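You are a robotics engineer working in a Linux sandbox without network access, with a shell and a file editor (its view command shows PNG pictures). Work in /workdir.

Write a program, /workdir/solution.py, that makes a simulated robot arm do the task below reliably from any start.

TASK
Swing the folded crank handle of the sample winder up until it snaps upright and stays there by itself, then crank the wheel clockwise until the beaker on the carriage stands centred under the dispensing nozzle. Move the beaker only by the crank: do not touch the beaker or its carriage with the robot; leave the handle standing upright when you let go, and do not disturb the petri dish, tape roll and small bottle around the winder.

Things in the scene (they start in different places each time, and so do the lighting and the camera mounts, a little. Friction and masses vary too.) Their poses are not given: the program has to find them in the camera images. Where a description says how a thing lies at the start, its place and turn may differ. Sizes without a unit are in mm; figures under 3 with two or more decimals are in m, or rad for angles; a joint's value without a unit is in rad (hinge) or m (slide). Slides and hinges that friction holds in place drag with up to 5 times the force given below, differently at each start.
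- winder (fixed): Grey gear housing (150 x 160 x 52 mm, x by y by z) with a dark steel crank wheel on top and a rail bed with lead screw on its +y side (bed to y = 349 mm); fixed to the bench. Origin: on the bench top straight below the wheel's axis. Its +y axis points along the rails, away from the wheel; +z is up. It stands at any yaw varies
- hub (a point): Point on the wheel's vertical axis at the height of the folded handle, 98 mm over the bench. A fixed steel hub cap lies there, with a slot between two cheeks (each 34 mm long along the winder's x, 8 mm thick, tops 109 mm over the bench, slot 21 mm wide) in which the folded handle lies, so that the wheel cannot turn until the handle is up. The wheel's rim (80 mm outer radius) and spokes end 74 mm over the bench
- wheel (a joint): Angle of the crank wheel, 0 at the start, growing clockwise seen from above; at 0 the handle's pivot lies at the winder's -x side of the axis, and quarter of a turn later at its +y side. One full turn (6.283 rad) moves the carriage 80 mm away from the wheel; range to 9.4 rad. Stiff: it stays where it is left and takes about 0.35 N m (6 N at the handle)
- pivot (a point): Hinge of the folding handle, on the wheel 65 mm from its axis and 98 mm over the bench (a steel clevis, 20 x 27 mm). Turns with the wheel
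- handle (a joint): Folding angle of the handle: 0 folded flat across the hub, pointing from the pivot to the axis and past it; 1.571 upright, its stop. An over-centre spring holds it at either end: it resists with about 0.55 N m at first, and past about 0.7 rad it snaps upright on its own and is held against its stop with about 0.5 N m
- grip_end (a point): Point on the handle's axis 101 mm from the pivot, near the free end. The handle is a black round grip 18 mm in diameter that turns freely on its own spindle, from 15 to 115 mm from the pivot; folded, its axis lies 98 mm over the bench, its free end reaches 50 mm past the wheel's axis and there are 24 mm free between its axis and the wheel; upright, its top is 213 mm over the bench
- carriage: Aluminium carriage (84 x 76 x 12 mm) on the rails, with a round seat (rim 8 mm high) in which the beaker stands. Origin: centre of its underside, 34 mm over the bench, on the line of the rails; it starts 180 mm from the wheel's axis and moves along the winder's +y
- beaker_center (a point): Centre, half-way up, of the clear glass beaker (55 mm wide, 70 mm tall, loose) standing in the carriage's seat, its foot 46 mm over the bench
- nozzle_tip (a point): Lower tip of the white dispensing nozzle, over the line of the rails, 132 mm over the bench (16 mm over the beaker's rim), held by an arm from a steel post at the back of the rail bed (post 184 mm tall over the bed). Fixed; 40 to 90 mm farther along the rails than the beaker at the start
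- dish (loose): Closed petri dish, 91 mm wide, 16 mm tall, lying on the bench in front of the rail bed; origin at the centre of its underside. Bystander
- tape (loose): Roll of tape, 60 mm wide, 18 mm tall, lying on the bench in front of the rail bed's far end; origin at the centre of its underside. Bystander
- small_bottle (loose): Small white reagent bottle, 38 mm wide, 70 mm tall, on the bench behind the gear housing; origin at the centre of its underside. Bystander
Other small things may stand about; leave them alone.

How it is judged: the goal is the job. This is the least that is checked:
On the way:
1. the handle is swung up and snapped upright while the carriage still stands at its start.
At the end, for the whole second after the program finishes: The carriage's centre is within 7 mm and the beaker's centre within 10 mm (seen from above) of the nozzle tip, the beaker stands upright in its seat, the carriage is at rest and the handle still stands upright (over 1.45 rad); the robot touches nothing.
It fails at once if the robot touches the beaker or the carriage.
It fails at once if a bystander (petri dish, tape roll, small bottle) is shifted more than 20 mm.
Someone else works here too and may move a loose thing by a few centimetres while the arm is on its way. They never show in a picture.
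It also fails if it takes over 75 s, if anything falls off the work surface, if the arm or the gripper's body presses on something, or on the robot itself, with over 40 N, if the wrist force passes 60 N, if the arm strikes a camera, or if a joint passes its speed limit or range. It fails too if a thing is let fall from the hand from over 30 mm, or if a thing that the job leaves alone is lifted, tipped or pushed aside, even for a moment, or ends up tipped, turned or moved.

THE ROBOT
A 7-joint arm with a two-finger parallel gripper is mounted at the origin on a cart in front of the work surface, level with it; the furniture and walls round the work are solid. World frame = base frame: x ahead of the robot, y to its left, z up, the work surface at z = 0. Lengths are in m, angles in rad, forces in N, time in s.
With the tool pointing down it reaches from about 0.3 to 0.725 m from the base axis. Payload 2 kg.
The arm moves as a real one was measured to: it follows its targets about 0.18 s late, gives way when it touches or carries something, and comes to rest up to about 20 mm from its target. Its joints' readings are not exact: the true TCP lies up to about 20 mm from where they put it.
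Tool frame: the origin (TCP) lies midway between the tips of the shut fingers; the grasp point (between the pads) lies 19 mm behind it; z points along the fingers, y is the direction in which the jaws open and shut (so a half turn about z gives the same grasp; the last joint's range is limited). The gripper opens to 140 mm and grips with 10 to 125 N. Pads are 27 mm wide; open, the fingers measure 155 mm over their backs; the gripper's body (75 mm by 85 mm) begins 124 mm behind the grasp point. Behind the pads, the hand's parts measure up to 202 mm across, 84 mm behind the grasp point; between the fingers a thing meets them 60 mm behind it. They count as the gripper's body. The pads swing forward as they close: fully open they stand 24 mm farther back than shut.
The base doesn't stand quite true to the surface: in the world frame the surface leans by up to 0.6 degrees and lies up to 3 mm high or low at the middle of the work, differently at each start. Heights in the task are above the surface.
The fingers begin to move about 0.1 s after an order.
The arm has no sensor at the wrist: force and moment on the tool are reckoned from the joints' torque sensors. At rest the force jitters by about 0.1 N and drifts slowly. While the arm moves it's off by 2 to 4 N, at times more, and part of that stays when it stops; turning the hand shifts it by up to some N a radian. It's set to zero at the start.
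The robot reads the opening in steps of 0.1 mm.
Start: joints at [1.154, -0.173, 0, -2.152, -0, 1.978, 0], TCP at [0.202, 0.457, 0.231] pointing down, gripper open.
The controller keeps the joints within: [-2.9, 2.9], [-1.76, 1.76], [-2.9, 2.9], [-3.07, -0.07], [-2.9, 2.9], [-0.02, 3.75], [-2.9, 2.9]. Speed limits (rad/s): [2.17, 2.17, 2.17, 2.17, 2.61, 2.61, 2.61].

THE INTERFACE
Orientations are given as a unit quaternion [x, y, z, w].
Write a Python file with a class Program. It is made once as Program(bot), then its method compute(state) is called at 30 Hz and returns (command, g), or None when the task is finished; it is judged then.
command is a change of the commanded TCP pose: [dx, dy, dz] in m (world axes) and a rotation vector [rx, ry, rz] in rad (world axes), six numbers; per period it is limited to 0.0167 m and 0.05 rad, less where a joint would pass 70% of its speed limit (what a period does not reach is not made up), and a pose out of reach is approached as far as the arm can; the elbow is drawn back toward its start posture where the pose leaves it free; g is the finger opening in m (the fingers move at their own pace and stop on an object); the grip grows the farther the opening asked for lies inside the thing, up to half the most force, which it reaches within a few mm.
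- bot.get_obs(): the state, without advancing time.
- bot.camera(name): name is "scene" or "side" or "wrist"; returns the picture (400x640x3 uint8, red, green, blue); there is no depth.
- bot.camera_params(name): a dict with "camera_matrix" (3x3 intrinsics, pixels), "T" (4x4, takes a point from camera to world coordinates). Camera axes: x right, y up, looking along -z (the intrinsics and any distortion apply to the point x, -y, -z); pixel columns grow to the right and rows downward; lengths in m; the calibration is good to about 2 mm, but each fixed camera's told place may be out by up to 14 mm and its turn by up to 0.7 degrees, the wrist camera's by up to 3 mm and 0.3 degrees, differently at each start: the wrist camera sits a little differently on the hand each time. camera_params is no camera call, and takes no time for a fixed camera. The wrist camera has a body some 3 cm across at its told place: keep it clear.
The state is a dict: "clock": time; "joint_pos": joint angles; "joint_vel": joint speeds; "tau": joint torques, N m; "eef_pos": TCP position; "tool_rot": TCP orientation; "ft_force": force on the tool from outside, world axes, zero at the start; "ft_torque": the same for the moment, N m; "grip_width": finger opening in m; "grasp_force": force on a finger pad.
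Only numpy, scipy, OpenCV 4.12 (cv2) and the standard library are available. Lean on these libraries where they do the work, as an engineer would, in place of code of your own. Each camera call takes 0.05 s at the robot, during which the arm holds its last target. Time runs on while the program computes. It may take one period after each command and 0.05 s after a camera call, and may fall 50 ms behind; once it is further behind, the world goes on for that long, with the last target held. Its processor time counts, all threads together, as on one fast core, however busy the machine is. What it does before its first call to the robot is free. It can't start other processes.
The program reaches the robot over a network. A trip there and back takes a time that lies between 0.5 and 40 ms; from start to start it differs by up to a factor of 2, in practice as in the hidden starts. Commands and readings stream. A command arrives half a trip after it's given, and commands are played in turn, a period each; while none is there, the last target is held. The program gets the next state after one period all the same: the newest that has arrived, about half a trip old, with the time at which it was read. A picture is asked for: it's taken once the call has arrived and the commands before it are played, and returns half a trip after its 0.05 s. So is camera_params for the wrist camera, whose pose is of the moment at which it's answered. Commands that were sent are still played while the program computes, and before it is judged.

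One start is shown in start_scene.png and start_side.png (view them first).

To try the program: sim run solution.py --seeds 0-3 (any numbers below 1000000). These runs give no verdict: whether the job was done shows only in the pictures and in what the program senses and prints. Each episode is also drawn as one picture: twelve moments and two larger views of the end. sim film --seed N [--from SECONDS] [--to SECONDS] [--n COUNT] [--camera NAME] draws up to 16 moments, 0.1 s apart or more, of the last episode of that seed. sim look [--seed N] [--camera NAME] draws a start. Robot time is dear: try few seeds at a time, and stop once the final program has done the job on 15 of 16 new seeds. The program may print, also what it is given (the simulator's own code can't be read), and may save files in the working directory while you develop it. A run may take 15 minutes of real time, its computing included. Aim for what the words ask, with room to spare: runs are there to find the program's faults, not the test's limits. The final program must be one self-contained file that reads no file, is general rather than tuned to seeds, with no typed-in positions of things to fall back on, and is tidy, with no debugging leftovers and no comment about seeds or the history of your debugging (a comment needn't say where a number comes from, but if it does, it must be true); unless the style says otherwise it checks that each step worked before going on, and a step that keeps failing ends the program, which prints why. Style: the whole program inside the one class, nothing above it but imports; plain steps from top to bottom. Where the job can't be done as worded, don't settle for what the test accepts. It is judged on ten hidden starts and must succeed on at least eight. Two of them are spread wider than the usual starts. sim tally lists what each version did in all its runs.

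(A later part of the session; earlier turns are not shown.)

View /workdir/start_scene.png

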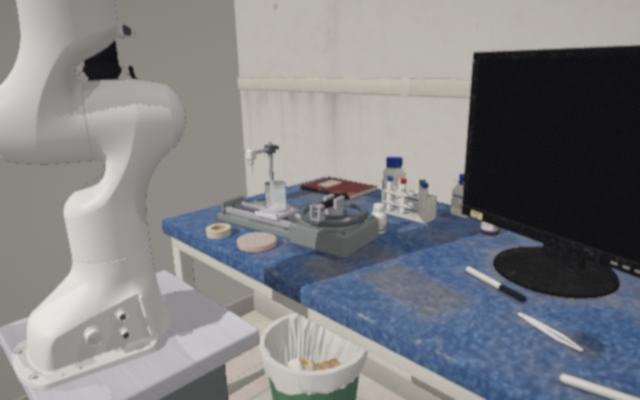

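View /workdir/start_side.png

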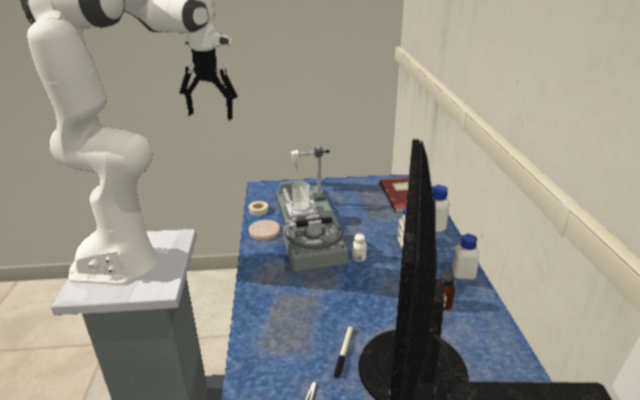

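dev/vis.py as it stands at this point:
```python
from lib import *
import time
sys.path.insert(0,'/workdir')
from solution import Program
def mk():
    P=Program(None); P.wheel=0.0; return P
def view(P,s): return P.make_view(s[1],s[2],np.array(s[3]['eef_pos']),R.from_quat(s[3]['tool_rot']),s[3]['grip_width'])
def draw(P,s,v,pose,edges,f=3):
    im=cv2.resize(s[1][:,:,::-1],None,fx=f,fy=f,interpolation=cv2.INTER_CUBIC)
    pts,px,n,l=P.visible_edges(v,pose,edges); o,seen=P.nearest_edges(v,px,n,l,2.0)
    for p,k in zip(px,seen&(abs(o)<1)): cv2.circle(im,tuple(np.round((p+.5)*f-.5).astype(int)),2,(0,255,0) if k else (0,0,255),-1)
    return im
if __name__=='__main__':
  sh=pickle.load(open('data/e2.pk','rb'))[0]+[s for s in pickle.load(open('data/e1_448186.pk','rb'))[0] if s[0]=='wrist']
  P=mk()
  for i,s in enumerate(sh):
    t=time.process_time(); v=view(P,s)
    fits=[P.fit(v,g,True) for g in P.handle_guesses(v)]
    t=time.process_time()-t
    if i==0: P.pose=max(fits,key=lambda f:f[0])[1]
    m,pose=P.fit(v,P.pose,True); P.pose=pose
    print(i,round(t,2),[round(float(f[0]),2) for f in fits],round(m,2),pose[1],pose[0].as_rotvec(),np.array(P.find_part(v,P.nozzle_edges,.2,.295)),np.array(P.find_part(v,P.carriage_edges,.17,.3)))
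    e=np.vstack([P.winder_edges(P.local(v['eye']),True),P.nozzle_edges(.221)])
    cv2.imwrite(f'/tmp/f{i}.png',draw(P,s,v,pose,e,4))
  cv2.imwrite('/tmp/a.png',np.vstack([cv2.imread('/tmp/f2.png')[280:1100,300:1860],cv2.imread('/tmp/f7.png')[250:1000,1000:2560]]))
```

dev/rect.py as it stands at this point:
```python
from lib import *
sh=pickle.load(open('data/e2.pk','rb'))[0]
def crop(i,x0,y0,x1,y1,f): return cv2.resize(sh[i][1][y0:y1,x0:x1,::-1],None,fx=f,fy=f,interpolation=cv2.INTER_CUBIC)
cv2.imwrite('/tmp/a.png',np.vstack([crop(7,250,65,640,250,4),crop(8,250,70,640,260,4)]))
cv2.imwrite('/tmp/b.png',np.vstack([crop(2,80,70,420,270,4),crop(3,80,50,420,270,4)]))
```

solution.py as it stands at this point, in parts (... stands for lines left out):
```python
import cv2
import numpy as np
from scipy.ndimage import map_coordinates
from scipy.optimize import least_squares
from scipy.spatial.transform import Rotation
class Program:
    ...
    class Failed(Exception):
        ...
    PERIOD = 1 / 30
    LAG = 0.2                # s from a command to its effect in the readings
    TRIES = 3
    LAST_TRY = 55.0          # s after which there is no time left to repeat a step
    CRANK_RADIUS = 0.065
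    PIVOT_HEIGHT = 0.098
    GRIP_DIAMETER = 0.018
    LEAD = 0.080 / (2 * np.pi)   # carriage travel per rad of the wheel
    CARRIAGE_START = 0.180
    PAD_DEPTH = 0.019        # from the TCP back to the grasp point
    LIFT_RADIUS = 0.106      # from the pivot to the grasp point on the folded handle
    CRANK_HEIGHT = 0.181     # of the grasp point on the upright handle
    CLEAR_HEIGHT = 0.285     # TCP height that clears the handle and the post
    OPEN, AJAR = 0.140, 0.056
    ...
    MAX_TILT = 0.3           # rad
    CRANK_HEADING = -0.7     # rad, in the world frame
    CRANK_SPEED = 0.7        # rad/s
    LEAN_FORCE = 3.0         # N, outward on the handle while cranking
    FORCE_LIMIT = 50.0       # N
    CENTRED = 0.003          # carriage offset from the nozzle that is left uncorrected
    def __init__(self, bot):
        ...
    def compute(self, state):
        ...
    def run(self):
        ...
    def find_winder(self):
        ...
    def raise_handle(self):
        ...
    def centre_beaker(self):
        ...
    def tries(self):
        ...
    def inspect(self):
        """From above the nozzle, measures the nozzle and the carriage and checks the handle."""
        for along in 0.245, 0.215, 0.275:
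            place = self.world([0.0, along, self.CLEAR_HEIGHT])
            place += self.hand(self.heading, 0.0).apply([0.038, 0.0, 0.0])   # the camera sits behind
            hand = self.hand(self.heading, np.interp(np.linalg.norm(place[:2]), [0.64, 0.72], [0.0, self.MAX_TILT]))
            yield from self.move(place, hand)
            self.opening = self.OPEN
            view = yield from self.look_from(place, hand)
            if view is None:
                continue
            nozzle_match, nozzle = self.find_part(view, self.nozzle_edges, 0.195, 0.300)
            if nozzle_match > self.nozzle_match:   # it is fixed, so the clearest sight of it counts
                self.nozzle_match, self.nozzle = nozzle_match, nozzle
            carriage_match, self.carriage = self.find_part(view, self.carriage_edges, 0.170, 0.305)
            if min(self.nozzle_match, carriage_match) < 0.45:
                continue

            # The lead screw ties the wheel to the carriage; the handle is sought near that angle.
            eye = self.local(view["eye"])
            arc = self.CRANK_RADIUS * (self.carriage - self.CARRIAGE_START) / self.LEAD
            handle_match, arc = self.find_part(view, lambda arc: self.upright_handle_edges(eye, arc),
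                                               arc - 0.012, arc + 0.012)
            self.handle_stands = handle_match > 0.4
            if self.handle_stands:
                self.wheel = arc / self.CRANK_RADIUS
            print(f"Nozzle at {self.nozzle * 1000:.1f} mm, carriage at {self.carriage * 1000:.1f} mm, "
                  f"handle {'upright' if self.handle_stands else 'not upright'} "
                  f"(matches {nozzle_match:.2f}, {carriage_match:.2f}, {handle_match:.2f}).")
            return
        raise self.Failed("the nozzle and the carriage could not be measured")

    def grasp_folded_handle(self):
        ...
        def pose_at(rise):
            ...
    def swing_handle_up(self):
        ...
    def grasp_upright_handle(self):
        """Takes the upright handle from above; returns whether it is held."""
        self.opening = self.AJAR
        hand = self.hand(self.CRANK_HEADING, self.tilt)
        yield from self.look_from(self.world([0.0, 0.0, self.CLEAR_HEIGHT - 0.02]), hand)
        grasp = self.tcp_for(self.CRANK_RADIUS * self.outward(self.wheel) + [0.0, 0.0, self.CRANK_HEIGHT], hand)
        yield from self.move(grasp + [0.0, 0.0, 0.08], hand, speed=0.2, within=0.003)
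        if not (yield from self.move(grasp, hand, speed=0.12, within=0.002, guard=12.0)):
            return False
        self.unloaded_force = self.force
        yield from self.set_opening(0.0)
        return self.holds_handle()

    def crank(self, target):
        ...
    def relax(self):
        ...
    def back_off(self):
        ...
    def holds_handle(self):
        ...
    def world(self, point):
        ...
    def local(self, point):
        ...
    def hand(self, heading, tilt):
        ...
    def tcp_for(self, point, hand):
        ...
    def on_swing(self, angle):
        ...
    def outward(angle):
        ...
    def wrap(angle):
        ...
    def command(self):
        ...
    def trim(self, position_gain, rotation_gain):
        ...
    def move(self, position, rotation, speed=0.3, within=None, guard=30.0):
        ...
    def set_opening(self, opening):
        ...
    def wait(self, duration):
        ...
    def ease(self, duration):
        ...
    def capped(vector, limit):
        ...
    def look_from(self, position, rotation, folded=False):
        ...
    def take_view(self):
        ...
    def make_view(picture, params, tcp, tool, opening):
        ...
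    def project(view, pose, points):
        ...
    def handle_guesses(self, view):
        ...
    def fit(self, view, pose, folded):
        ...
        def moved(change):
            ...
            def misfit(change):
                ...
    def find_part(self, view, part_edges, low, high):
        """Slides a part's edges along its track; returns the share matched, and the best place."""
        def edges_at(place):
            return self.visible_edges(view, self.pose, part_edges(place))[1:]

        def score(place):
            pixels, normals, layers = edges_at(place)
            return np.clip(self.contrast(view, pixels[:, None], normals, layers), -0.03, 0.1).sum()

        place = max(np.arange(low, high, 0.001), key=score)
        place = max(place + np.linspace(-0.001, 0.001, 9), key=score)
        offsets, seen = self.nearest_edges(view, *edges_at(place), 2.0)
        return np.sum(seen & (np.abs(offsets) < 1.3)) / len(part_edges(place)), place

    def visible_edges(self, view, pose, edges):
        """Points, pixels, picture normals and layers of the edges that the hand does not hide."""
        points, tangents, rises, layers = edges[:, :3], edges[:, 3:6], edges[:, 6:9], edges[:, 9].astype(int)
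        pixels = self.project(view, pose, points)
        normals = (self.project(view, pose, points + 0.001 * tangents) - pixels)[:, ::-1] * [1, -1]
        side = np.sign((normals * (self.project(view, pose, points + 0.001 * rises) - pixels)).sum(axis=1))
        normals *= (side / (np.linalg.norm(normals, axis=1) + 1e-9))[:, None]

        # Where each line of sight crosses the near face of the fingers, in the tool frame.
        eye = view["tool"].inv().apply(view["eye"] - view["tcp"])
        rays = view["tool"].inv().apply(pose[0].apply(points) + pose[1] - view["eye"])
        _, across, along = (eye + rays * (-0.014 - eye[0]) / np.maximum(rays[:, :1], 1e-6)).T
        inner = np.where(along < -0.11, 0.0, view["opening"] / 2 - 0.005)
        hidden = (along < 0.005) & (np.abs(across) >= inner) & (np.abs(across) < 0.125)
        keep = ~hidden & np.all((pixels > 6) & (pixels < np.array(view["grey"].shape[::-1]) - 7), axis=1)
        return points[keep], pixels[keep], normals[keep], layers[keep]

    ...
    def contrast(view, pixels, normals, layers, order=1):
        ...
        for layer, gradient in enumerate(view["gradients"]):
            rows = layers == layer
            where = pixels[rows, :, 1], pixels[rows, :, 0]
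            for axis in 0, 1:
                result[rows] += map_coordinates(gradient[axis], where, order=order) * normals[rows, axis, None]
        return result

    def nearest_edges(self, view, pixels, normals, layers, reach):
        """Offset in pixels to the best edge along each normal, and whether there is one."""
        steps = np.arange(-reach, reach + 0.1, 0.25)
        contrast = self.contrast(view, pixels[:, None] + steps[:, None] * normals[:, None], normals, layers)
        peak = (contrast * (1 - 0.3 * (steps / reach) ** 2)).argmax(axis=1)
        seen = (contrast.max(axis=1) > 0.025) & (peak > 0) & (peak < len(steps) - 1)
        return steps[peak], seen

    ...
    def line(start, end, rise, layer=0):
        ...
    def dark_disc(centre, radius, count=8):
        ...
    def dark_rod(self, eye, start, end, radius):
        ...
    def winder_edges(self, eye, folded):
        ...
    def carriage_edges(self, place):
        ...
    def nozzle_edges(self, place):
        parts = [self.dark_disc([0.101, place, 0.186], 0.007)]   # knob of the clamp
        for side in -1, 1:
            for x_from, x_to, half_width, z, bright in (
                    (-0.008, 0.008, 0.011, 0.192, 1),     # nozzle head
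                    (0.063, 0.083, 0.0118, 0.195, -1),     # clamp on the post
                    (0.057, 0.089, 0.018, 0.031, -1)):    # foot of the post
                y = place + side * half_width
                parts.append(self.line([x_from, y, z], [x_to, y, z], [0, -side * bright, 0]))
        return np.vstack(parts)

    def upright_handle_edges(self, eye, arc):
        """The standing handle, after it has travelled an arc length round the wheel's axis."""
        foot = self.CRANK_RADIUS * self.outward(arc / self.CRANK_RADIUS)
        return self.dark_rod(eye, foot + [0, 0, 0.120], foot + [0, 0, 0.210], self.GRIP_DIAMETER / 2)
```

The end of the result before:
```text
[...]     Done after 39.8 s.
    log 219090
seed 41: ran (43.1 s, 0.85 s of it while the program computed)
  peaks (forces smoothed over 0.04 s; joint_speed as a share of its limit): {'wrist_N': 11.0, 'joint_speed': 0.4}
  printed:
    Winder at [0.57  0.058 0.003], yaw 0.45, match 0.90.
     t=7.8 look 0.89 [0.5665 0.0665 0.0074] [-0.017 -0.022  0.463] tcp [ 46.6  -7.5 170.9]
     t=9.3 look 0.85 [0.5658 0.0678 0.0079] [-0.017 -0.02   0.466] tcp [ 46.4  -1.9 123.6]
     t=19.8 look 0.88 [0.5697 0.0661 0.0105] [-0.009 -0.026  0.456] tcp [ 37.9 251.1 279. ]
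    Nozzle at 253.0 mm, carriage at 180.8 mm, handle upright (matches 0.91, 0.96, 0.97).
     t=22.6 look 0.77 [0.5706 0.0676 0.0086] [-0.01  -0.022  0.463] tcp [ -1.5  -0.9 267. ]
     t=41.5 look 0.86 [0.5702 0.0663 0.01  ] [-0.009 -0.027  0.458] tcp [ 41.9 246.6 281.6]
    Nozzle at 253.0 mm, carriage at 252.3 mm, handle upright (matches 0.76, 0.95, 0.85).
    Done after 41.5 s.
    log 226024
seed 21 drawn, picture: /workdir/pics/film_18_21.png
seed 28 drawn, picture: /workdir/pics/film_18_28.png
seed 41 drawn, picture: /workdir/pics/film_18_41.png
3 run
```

```bash
cd /workdir; cat > dev/h.py <<'E'
from vis import *
import glob
def ev(P,v,eye,arc):
    m,a=P.find_part(v,lambda a:P.upright_handle_edges(eye,a),arc-.012,arc+.012)
    e=P.upright_handle_edges(eye,a); _,px,n,l=P.visible_edges(v,P.pose,e); o,s=P.nearest_edges(v,px,n,l,3.5)
    c=P.contrast(v,(px+o[:,None]*n)[:,None],n,l)[:,0]
    return a,[round(float(x),2) for x in (m,len(px)/len(e),s.sum()/len(e),(s&(c>.07)).sum()/len(e),(s&(c>.1)).sum()/len(e))]
out=[]
for f in sorted(glob.glob('data/r_*.pk')):
  sh,L=pickle.load(open(f,'rb'))
  for s in sh[1:]:
    P=mk(); P.pose=s[4]; v=view(P,s)
    if P.local(v['eye'])[1]<0.15: continue
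    m,P.pose=P.fit(v,s[4],False); eye=P.local(v['eye'])
    n=P.find_part(v,P.nozzle_edges,.195,.3); c=P.find_part(v,P.carriage_edges,.17,.305); arc=.065*(c[1]-.18)/P.LEAD
    a,r=ev(P,v,eye,arc)
    print(f,round(m,2),np.array(n),r,'neg',ev(P,v,eye,arc+.2)[1],ev(P,v,eye,arc+.1)[1])
    if r[0]<.75: out.append(draw(P,s,v,P.pose,P.upright_handle_edges(eye,a),3)[150:850,0:700])
cv2.imwrite('/tmp/a.png',np.hstack(out[:3]))
sh=pickle.load(open('data/e2.pk','rb'))[0]
for i in (1,2,3):
    P=mk(); v=view(P,sh[i]); P.pose=max([P.fit(v,g,True) for g in P.handle_guesses(v)],key=lambda f:f[0])[1]; print('folded',ev(P,v,P.local(v['eye']),0.))
E
python3 dev/h.py
```

View /tmp/a.png

```text
data/r_192076.pk 0.92 [0.7826 0.228 ] [0.97, 1.0, 1.0, 1.0, 1.0] neg [0.55, 1.0, 0.7, 0.28, 0.25] [0.35, 1.0, 0.53, 0.45, 0.38]
data/r_192076.pk 0.91 [0.8043 0.2278] [0.6, 1.0, 1.0, 1.0, 1.0] neg [0.35, 1.0, 0.62, 0.42, 0.3] [0.15, 1.0, 0.28, 0.0, 0.0]
data/r_203950.pk 0.89 [0.9348 0.2708] [0.85, 1.0, 1.0, 1.0, 1.0] neg [0.42, 1.0, 0.65, 0.33, 0.3] [0.4, 1.0, 0.65, 0.47, 0.42]
data/r_203950.pk 0.88 [0.8478 0.2715] [1.0, 1.0, 1.0, 1.0, 1.0] neg [0.3, 1.0, 0.55, 0.05, 0.03] [0.33, 1.0, 0.5, 0.3, 0.25]
data/r_213774.pk 0.88 [0.9783 0.2278] [0.93, 1.0, 1.0, 1.0, 1.0] neg [0.3, 1.0, 0.53, 0.1, 0.05] [0.47, 1.0, 0.65, 0.42, 0.4]
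data/r_213774.pk 0.92 [0.6739 0.226 ] [0.82, 1.0, 1.0, 1.0, 1.0] neg [0.38, 1.0, 0.53, 0.42, 0.2] [0.33, 1.0, 0.38, 0.0, 0.0]
data/r_213774.pk 0.92 [0.7609 0.227 ] [0.68, 1.0, 1.0, 1.0, 1.0] neg [0.28, 1.0, 0.55, 0.42, 0.28] [0.15, 1.0, 0.28, 0.0, 0.0]
data/r_216668.pk 0.88 [0.7174 0.2545] [0.57, 1.0, 1.0, 1.0, 1.0] neg [0.35, 1.0, 0.65, 0.15, 0.15] [0.33, 1.0, 0.47, 0.38, 0.38]
data/r_216668.pk 0.89 [0.6739 0.255 ] [0.82, 1.0, 1.0, 1.0, 1.0] neg [0.35, 1.0, 0.57, 0.35, 0.33] [0.42, 1.0, 0.62, 0.57, 0.55]
data/r_219090.pk 0.87 [0.6522 0.26  ] [1.0, 1.0, 1.0, 1.0, 1.0] neg [0.25, 1.0, 0.42, 0.3, 0.28] [0.23, 1.0, 0.38, 0.28, 0.23]
data/r_219090.pk 0.85 [0.6522 0.2595] [0.97, 1.0, 1.0, 1.0, 1.0] neg [0.3, 1.0, 0.55, 0.33, 0.3] [0.38, 1.0, 0.5, 0.35, 0.3]
data/r_223560.pk 0.89 [0.8043 0.2458] [0.88, 1.0, 1.0, 1.0, 1.0] neg [0.4, 1.0, 0.75, 0.42, 0.42] [0.35, 1.0, 0.57, 0.5, 0.4]
data/r_223560.pk 0.94 [0.6739 0.246 ] [0.95, 1.0, 0.95, 0.93, 0.9] neg [0.25, 1.0, 0.53, 0.38, 0.38] [0.45, 1.0, 0.57, 0.35, 0.28]
data/r_226024.pk 0.88 [0.913 0.253] [0.97, 1.0, 1.0, 1.0, 1.0] neg [0.28, 1.0, 0.35, 0.17, 0.15] [0.38, 1.0, 0.62, 0.53, 0.42]
data/r_226024.pk 0.86 [0.7609 0.2533] [0.85, 1.0, 1.0, 1.0, 1.0] neg [0.4, 1.0, 0.65, 0.5, 0.38] [0.45, 1.0, 0.6, 0.53, 0.4]
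data/r_227274.pk 0.91 [0.8696 0.23  ] [0.97, 1.0, 1.0, 1.0, 1.0] neg [0.33, 1.0, 0.57, 0.07, 0.07] [0.38, 1.0, 0.53, 0.4, 0.38]
data/r_227274.pk 0.93 [0.8261 0.2303] [0.88, 1.0, 0.97, 0.97, 0.97] neg [0.4, 1.0, 0.47, 0.4, 0.3] [0.23, 1.0, 0.42, 0.23, 0.23]
data/r_229460.pk 0.87 [0.8913 0.2473] [0.9, 1.0, 1.0, 1.0, 1.0] neg [0.15, 1.0, 0.38, 0.12, 0.07] [0.4, 1.0, 0.55, 0.47, 0.47]
data/r_229460.pk 0.89 [0.7609 0.2468] [1.0, 1.0, 1.0, 0.97, 0.95] neg [0.33, 1.0, 0.5, 0.38, 0.25] [0.3, 1.0, 0.42, 0.38, 0.33]
data/r_232635.pk 0.89 [0.9565 0.245 ] [0.93, 1.0, 1.0, 1.0, 1.0] neg [0.25, 1.0, 0.45, 0.25, 0.2] [0.38, 1.0, 0.53, 0.42, 0.38]
data/r_232635.pk 0.92 [0.7391 0.244 ] [0.75, 1.0, 1.0, 1.0, 1.0] neg [0.23, 1.0, 0.4, 0.3, 0.28] [0.35, 1.0, 0.53, 0.35, 0.28]
data/r_s4.pk 0.88 [0.9783 0.2278] [0.93, 1.0, 1.0, 1.0, 1.0] neg [0.3, 1.0, 0.53, 0.1, 0.05] [0.47, 1.0, 0.65, 0.42, 0.4]
data/r_s4.pk 0.92 [0.6522 0.226 ] [0.85, 1.0, 1.0, 1.0, 1.0] neg [0.42, 1.0, 0.45, 0.4, 0.2] [0.33, 1.0, 0.4, 0.0, 0.0]
data/r_s4.pk 0.92 [0.7609 0.227 ] [0.75, 1.0, 1.0, 1.0, 1.0] neg [0.3, 1.0, 0.55, 0.38, 0.17] [0.17, 1.0, 0.3, 0.0, 0.0]
folded (np.float64(0.004500000000000014), [0.33, 0.78, 0.45, 0.05, 0.05])
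folded (np.float64(-0.008249999999999997), [0.3, 1.0, 0.45, 0.0, 0.0])
folded (np.float64(-0.0004999999999999896), [0.3, 1.0, 0.4, 0.12, 0.05])
```

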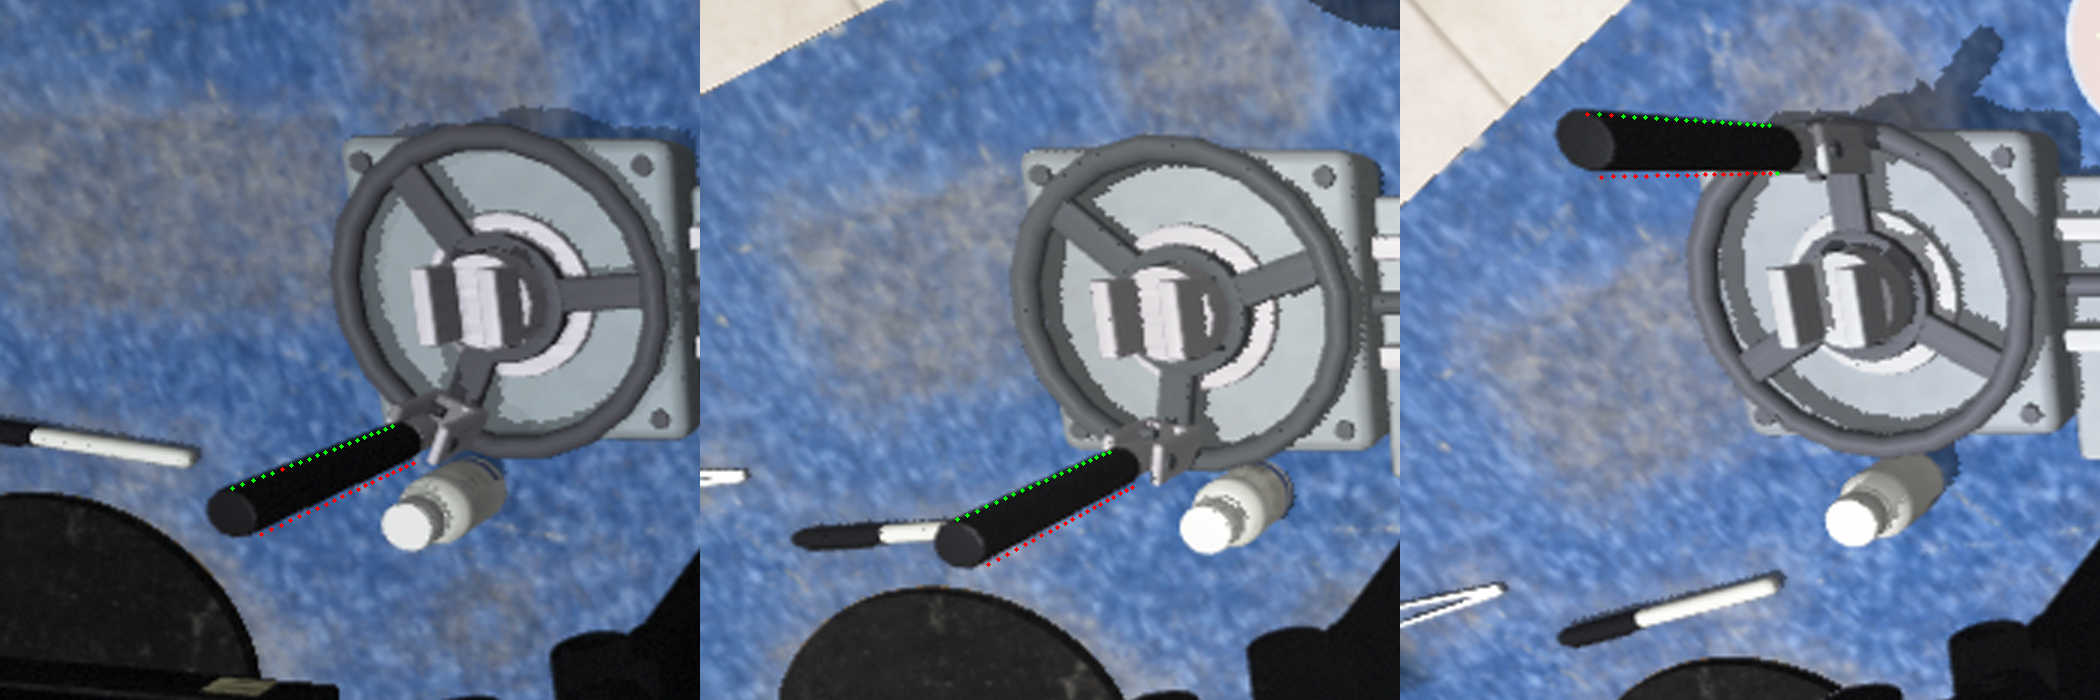

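```bash
cd /workdir; python3 - <<'E'
s=open('solution.py').read()
def rep(x,y,n=1):
    global s
    assert s.count(x)==n,(x,s.count(x)); s=s.replace(x,y)
def span(x,y,new):
    global s
    a=s.index(x); b=s.index(y,a); s=s[:a]+new+s[b:]
span("\n            # The lead screw ties","            print(f\"Nozzle at",'''            handle_match, wheel = self.find_upright_handle(view)
            self.handle_stands = handle_match > 0.5
            if self.handle_stands:
                self.wheel = wheel
''')
rep("Slides a part's edges along its track;","Slides a part's edges along the rails;")
rep('''    def visible_edges(''','''    def find_upright_handle(self, view):
        """Seeks the standing handle near the wheel angle that the carriage's place implies.

        Returns the share of its outline that shows as a strong edge, and the wheel angle.
        """
        def edges_at(angle):
            foot = self.CRANK_RADIUS * self.outward(angle)
            outline = self.dark_rod(self.local(view["eye"]), foot + [0, 0, 0.120], foot + [0, 0, 0.210], 0.0085)
            return self.visible_edges(view, self.pose, outline)[1:]

        def score(angle):
            pixels, normals, layers = edges_at(angle)
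            return self.contrast(view, pixels[:, None], normals, layers).sum()

        angle = max((self.carriage - self.CARRIAGE_START) / self.LEAD + np.linspace(-0.15, 0.15, 31), key=score)
        _, seen = self.nearest_edges(view, *edges_at(angle), 3.5, least=0.07)
        return seen.sum() / max(len(seen), 20), angle

    def visible_edges(''')
rep("layers, reach):\n","layers, reach, least=0.025):\n")
rep("(contrast.max(axis=1) > 0.025)","(contrast.max(axis=1) > least)")
s=s[:s.index("\n    def upright_handle_edges")]
rep("0.0118, 0.195, -1),     #","0.012, 0.195, -1),     #")
rep('''            hand = self.hand(self.heading, np.interp(np.linalg.norm(place[:2]), [0.64, 0.72], [0.0, self.MAX_TILT]))
''','''            tilt = np.interp(np.linalg.norm(place[:2]), [0.64, 0.72], [0.0, self.MAX_TILT])
            hand = self.hand(self.heading, tilt)
''')
rep('''        yield from self.look_from(self.world([0.0, 0.0, self.CLEAR_HEIGHT - 0.02]), hand)
''','''        if (yield from self.look_from(self.world([0.0, 0.0, self.CLEAR_HEIGHT - 0.02]), hand)) is None:
            print("Going by the pose that was fitted over the nozzle.")
''')
open('solution.py','w').write(s)
E
cat > dev/h.py <<'E'
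from vis import *
import glob
for f in sorted(glob.glob('data/r_*.pk')):
  sh,L=pickle.load(open(f,'rb'))
  for s in sh[1:]:
    P=mk(); P.pose=s[4]; v=view(P,s)
    if P.local(v['eye'])[1]<0.15: continue
    m,P.pose=P.fit(v,s[4],False)
    n=P.find_part(v,P.nozzle_edges,.195,.3); P.carriage=P.find_part(v,P.carriage_edges,.17,.305)[1]
    print(f,np.array([*n,*P.find_upright_handle(v),(P.carriage-.18)/P.LEAD,s[5]]))
sh=pickle.load(open('data/e2.pk','rb'))[0]
for i in (1,2,3):
    P=mk(); v=view(P,sh[i]); P.carriage=.18; P.pose=max([P.fit(v,g,True) for g in P.handle_guesses(v)],key=lambda f:f[0])[1]; print('folded',P.find_upright_handle(v))
E
python3 dev/h.py; sim run solution.py --seeds 1000-1007
```

```text
data/r_192076.pk [0.7826 0.228  1.     0.0382 0.0982 0.    ]
data/r_192076.pk [0.8261 0.2275 1.     3.5821 3.6521 3.5856]
data/r_203950.pk [ 0.9565  0.271   1.      0.1004 -0.0196  0.    ]
data/r_203950.pk [0.913  0.2708 1.     7.1357 7.2257 7.1717]
data/r_213774.pk [0.9783 0.2278 1.     0.0885 0.0785 0.    ]
data/r_213774.pk [0.5217 0.2258 1.     3.8281 3.8681 3.6763]
data/r_213774.pk [0.7609 0.227  1.     3.3372 3.3772 3.5661]
data/r_216668.pk [0.7174 0.2545 1.     0.0396 0.0196 0.    ]
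data/r_216668.pk [0.6739 0.255  1.     5.8609 5.8709 5.8237]
data/r_219090.pk [0.6522 0.26   1.     0.0193 0.0393 0.    ]
data/r_219090.pk [0.7174 0.2598 1.     6.2428 6.3028 6.1686]
data/r_223560.pk [0.8043 0.2458 1.     0.0689 0.0589 0.    ]
data/r_223560.pk [0.6739 0.2463 0.95   5.0358 5.0658 5.0261]
data/r_226024.pk [0.913  0.253  1.     0.0689 0.0589 0.    ]
data/r_226024.pk [0.7609 0.2533 1.     5.6745 5.6745 5.6148]
data/r_227274.pk [0.8696 0.23   1.     0.0696 0.0196 0.    ]
data/r_227274.pk [0.8261 0.2303 0.975  3.9552 4.0252 3.92  ]
data/r_229460.pk [0.8913 0.2473 1.     0.0796 0.0196 0.    ]
data/r_229460.pk [0.8478 0.247  0.95   5.2029 5.2229 5.203 ]
data/r_232635.pk [0.9565 0.245  1.     0.0585 0.0785 0.    ]
data/r_232635.pk [0.7391 0.245  1.     4.9773 4.9873 4.978 ]
data/r_s4.pk [0.9783 0.2278 1.     0.0885 0.0785 0.    ]
data/r_s4.pk [0.5217 0.2258 1.     3.8381 3.8681 3.6865]
data/r_s4.pk [0.7609 0.2273 1.     3.3468 3.3968 3.5666]
folded (np.float64(0.06451612903225806), np.float64(0.06))
folded (np.float64(0.075), np.float64(0.04000000000000001))
folded (np.float64(0.125), np.float64(-0.01999999999999999))
seed 1000: ran (43.43 s, 0.67 s of it while the program computed)
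  peaks (forces smoothed over 0.04 s; joint_speed as a share of its limit): {'wrist_N': 14.07, 'joint_speed': 0.36}
  printed:
    Winder at [ 0.545 -0.106  0.005], yaw 0.09, match 0.89.
    Nozzle at 264.8 mm, carriage at 180.5 mm, handle upright (matches 0.70, 1.00, 1.00).
    Nozzle at 264.8 mm, carriage at 265.0 mm, handle upright (matches 0.63, 0.88, 1.00).
    Done after 41.9 s.
seed 1001: ran (40.63 s, 0.9 s of it while the program computed)
  peaks (forces smoothed over 0.04 s; joint_speed as a share of its limit): {'wrist_N': 14.23, 'joint_speed': 0.33}
  printed:
    Winder at [ 0.509 -0.089  0.002], yaw -0.06, match 0.91.
    Nozzle at 230.0 mm, carriage at 180.0 mm, handle upright (matches 0.80, 0.91, 1.00).
    Nozzle at 230.0 mm, carriage at 230.3 mm, handle upright (matches 0.74, 0.93, 1.00).
    Done after 39.0 s.
seed 1002: ran (41.87 s, 1.01 s of it while the program computed)
  peaks (forces smoothed over 0.04 s; joint_speed as a share of its limit): {'wrist_N': 13.84, 'joint_speed': 0.33}
  printed:
    Winder at [ 0.507 -0.135  0.011], yaw -0.14, match 0.91.
    Nozzle at 241.5 mm, carriage at 180.3 mm, handle upright (matches 0.96, 1.00, 1.00).
    Nozzle at 241.5 mm, carriage at 243.0 mm, handle upright (matches 0.93, 0.98, 1.00).
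    Done after 40.3 s.
seed 1003: ran (43.46 s, 0.68 s of it while the program computed)
  peaks (forces smoothed over 0.04 s; joint_speed as a share of its limit): {'wrist_N': 13.97, 'joint_speed': 0.29}
  printed:
    Winder at [ 0.534 -0.197  0.005], yaw 0.13, match 0.87.
    Nozzle at 258.0 mm, carriage at 180.3 mm, handle upright (matches 0.76, 0.91, 1.00).
    Nozzle at 258.0 mm, carriage at 258.8 mm, handle upright (matches 0.54, 0.89, 1.00).
    Done after 41.9 s.
seed 1004: ran (43.02 s, 0.72 s of it while the program computed)
  peaks (forces smoothed over 0.04 s; joint_speed as a share of its limit): {'wrist_N': 13.4, 'joint_speed': 0.43}
  printed:
    Winder at [ 0.509 -0.141  0.007], yaw -0.38, match 0.90.
    Nozzle at 261.3 mm, carriage at 180.3 mm, handle upright (matches 0.59, 0.99, 1.00).
    Nozzle at 261.3 mm, carriage at 260.8 mm, handle upright (matches 0.39, 0.96, 1.00).
    Done after 41.4 s.
seed 1005: ran (39.93 s, 0.62 s of it while the program computed)
  peaks (forces smoothed over 0.04 s; joint_speed as a share of its limit): {'wrist_N': 15.8, 'joint_speed': 0.5}
  printed:
    Winder at [ 0.563 -0.032  0.003], yaw 0.25, match 0.85.
    Nozzle at 238.0 mm, carriage at 180.5 mm, handle upright (matches 0.98, 0.95, 1.00).
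    Nozzle at 238.0 mm, carriage at 239.3 mm, handle upright (matches 0.83, 0.96, 1.00).
    Done after 38.4 s.
seed 1006: ran (42.91 s, 0.88 s of it while the program computed)
  peaks (forces smoothed over 0.04 s; joint_speed as a share of its limit): {'wrist_N': 12.09, 'joint_speed': 0.41}
  printed:
    Winder at [ 0.481 -0.108  0.002], yaw -0.47, match 0.92.
    Nozzle at 245.8 mm, carriage at 180.5 mm, handle upright (matches 0.98, 0.98, 1.00).
    Nozzle at 245.8 mm, carriage at 246.5 mm, handle upright (matches 0.76, 0.98, 1.00).
    Done after 41.3 s.
seed 1007: ran (38.04 s, 0.9 s of it while the program computed)
  peaks (forces smoothed over 0.04 s; joint_speed as a share of its limit): {'wrist_N': 10.97, 'joint_speed': 0.49}
  printed:
    Winder at [ 0.556 -0.015  0.002], yaw -0.27, match 0.88.
    Nozzle at 223.0 mm, carriage at 181.3 mm, handle upright (matches 0.80, 0.72, 1.00).
    Nozzle at 223.0 mm, carriage at 223.5 mm, handle upright (matches 0.80, 0.88, 1.00).
    Done after 36.4 s.
seed 1000 drawn, picture: /workdir/pics/film_26_1000.png
seed 1001 drawn, picture: /workdir/pics/film_26_1001.png
seed 1002 drawn, picture: /workdir/pics/film_26_1002.png
seed 1003 drawn, picture: /workdir/pics/film_26_1003.png
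seed 1004 drawn, picture: /workdir/pics/film_26_1004.png
seed 1005 drawn, picture: /workdir/pics/film_26_1005.png
seed 1006 drawn, picture: /workdir/pics/film_26_1006.png
seed 1007 drawn, picture: /workdir/pics/film_26_1007.png
8 run
```

```bash
cd /workdir; sim run solution.py --seeds 1008-1015 | grep -v drawn; python3 - <<'E'
import cv2,numpy as np,glob
ims=[]
for s in range(1000,1016):
    im=cv2.imread(sorted(glob.glob(f'pics/film_*_{s}.png'))[-1])
    a=np.hstack([im[745:985,0:420],cv2.resize(im[820:1030,810:1040],(263,240))]); cv2.putText(a,str(s),(5,18),0,.6,(0,255,255),2); ims.append(a)
cv2.imwrite('/tmp/a.png',np.vstack([np.hstack(ims[i:i+2]) for i in range(0,8,2)]))
cv2.imwrite('/tmp/b.png',np.vstack([np.hstack(ims[i:i+2]) for i in range(8,16,2)]))
E
sim tally
```

View /tmp/a.png

View /tmp/b.png

```text
seed 1008: ran (40.73 s, 0.84 s of it while the program computed)
  peaks (forces smoothed over 0.04 s; joint_speed as a share of its limit): {'wrist_N': 14.87, 'joint_speed': 0.46}
  printed:
    Winder at [ 0.514 -0.115  0.009], yaw -0.41, match 0.89.
    Nozzle at 239.3 mm, carriage at 180.3 mm, handle upright (matches 0.96, 0.94, 1.00).
    Nozzle at 239.3 mm, carriage at 240.5 mm, handle upright (matches 0.76, 0.97, 1.00).
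    Done after 39.2 s.
seed 1009: ran (39.44 s, 0.66 s of it while the program computed)
  peaks (forces smoothed over 0.04 s; joint_speed as a share of its limit): {'wrist_N': 13.99, 'joint_speed': 0.57}
  printed:
    Winder at [0.571 0.022 0.003], yaw 0.24, match 0.93.
    Nozzle at 228.3 mm, carriage at 180.3 mm, handle upright (matches 0.87, 0.92, 1.00).
    Nozzle at 228.3 mm, carriage at 229.5 mm, handle upright (matches 0.80, 0.93, 1.00).
    Done after 37.8 s.
seed 1010: ran (41.75 s, 0.87 s of it while the program computed)
  peaks (forces smoothed over 0.04 s; joint_speed as a share of its limit): {'wrist_N': 15.23, 'joint_speed': 0.37}
  printed:
    Winder at [ 0.506 -0.074  0.002], yaw 0.12, match 0.85.
    Nozzle at 252.8 mm, carriage at 180.5 mm, handle upright (matches 0.67, 1.00, 1.00).
    Nozzle at 252.8 mm, carriage at 252.8 mm, handle upright (matches 0.67, 0.96, 1.00).
    Done after 40.2 s.
seed 1011: ran (41.28 s, 0.93 s of it while the program computed)
  peaks (forces smoothed over 0.04 s; joint_speed as a share of its limit): {'wrist_N': 13.16, 'joint_speed': 0.38}
  printed:
    Winder at [ 0.536 -0.072  0.004], yaw -0.04, match 0.86.
    Nozzle at 246.5 mm, carriage at 180.3 mm, handle upright (matches 0.76, 0.93, 1.00).
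    Nozzle at 246.5 mm, carriage at 246.0 mm, handle upright (matches 0.65, 0.95, 1.00).
    Done after 39.7 s.
seed 1012: ran (43.89 s, 0.87 s of it while the program computed)
  peaks (forces smoothed over 0.04 s; joint_speed as a share of its limit): {'wrist_N': 14.66, 'joint_speed': 0.43}
  printed:
    Winder at [ 0.536 -0.135  0.01 ], yaw -0.46, match 0.90.
    Nozzle at 255.8 mm, carriage at 180.5 mm, handle upright (matches 0.61, 0.88, 1.00).
    Nozzle at 256.0 mm, carriage at 256.3 mm, handle upright (matches 0.63, 0.87, 1.00).
    Done after 42.3 s.
seed 1013: ran (41.48 s, 0.68 s of it while the program computed)
  peaks (forces smoothed over 0.04 s; joint_speed as a share of its limit): {'wrist_N': 13.12, 'joint_speed': 0.39}
  printed:
    Winder at [ 0.506 -0.055  0.001], yaw 0.04, match 0.87.
    Nozzle at 249.5 mm, carriage at 180.5 mm, handle upright (matches 0.87, 0.96, 1.00).
    Nozzle at 249.5 mm, carriage at 250.0 mm, handle upright (matches 0.83, 0.97, 1.00).
    Done after 39.9 s.
seed 1014: ran (42.13 s, 0.89 s of it while the program computed)
  peaks (forces smoothed over 0.04 s; joint_speed as a share of its limit): {'wrist_N': 14.92, 'joint_speed': 0.29}
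  printed:
    Winder at [ 0.519 -0.163  0.005], yaw 0.11, match 0.91.
    Nozzle at 250.5 mm, carriage at 180.3 mm, handle upright (matches 0.87, 0.97, 1.00).
    Nozzle at 250.5 mm, carriage at 251.0 mm, handle upright (matches 0.87, 0.92, 1.00).
    Done after 40.6 s.
seed 1015: ran (40.26 s, 0.8 s of it while the program computed)
  peaks (forces smoothed over 0.04 s; joint_speed as a share of its limit): {'wrist_N': 11.18, 'joint_speed': 0.45}
  printed:
    Winder at [ 0.58  -0.112  0.008], yaw -0.09, match 0.89.
    Nozzle at 237.8 mm, carriage at 180.5 mm, handle upright (matches 0.85, 0.90, 1.00).
    Nozzle at 237.8 mm, carriage at 238.5 mm, handle upright (matches 0.76, 0.94, 0.95).
    Done after 38.7 s.
8 run
version 1, dev/e0.py: 1 runs, on seeds 1; peak wrist force 0 N, highest fall 0 mm, largest shift of a thing to be left alone 0 mm
version 2, dev/e1.py: 1 runs, on seeds 1; peak wrist force 2 N, highest fall 0 mm, largest shift of a thing to be left alone 0 mm
version 3, dev/e2.py: 1 runs, on seeds 1; peak wrist force 2 N, highest fall 0 mm, largest shift of a thing to be left alone 0 mm
version 4, dev/logged.py: 1 runs, on seeds 1; peak wrist force 12 N, highest fall 0 mm, largest shift of a thing to be left alone 0 mm
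version 5, dev/logged.py: 3 runs, on seeds 2-4; peak wrist force 14 N, highest fall 0 mm, largest shift of a thing to be left alone 0 mm
version 6, dev/logged.py: 1 runs, on seeds 3; peak wrist force 14 N, highest fall 0 mm, largest shift of a thing to be left alone 0 mm
version 7, dev/logged.py: 4 runs, on seeds 5-8; peak wrist force 46 N, highest fall 0 mm, largest shift of a thing to be left alone 0 mm
version 8, dev/logged.py: 3 runs, on seeds 8,26,33; peak wrist force 13 N, highest fall 0 mm, largest shift of a thing to be left alone 0 mm
version 9, dev/logged.py: 3 runs, on seeds 21,28,41; peak wrist force 12 N, highest fall 0 mm, largest shift of a thing to be left alone 0 mm
version 10, solution.py as it stands: 16 runs, on seeds 1000-1015; peak wrist force 16 N, highest fall 0 mm, largest shift of a thing to be left alone 0 mm
```

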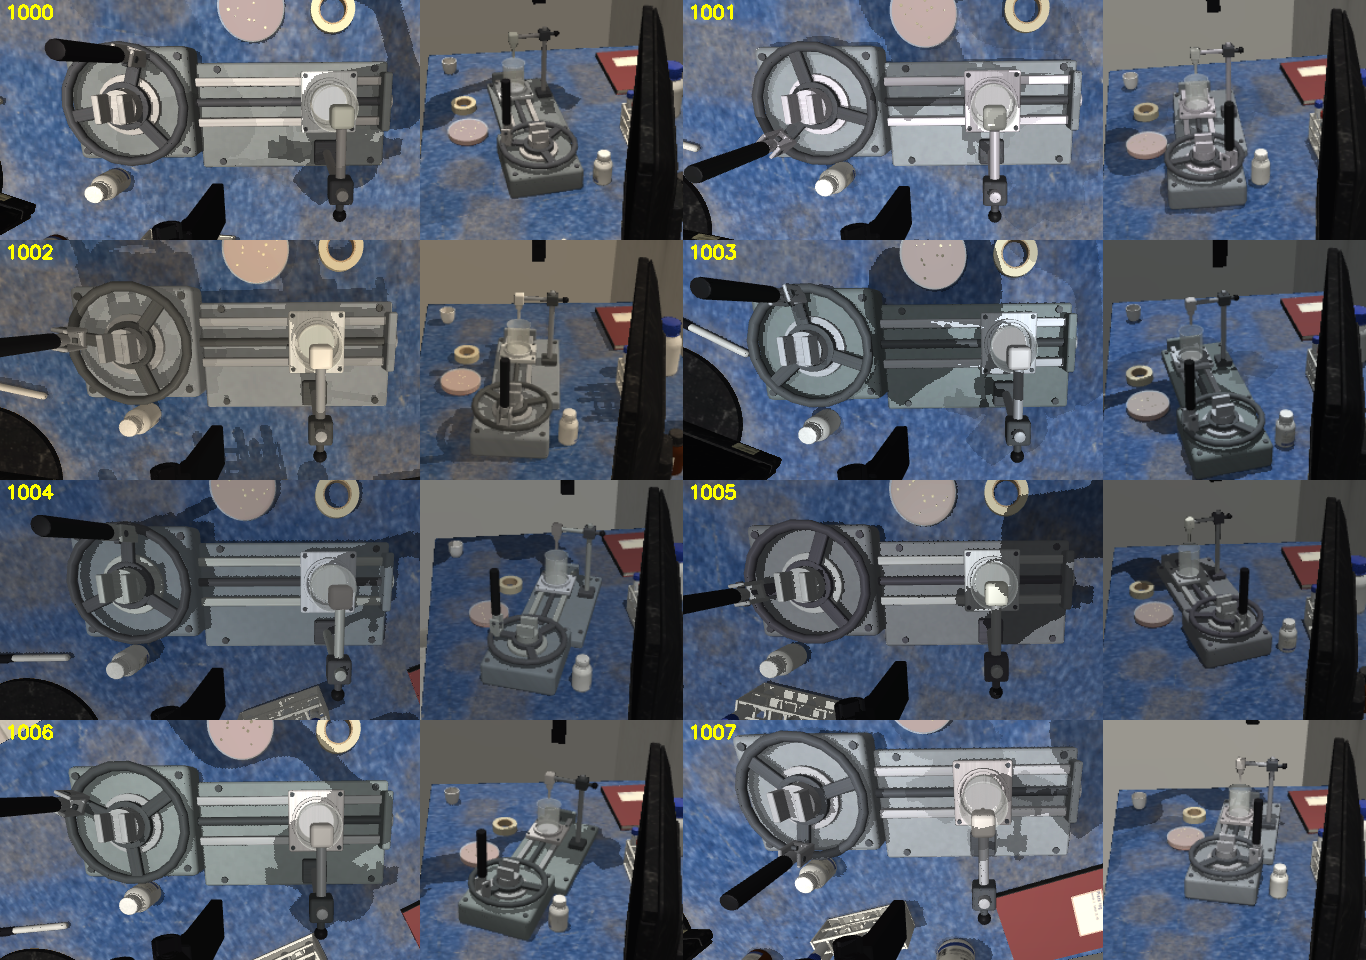

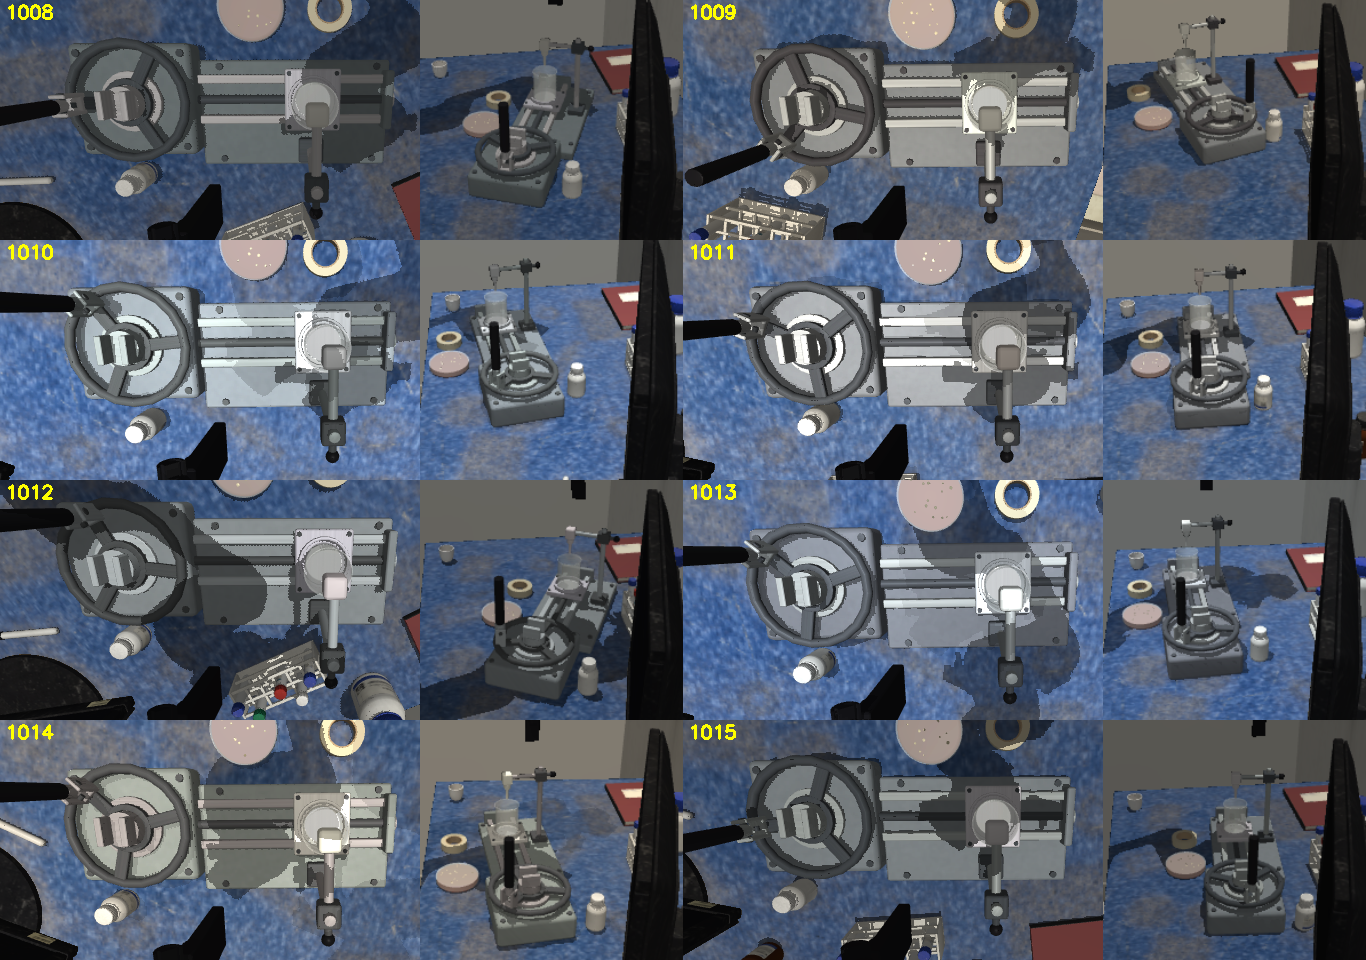

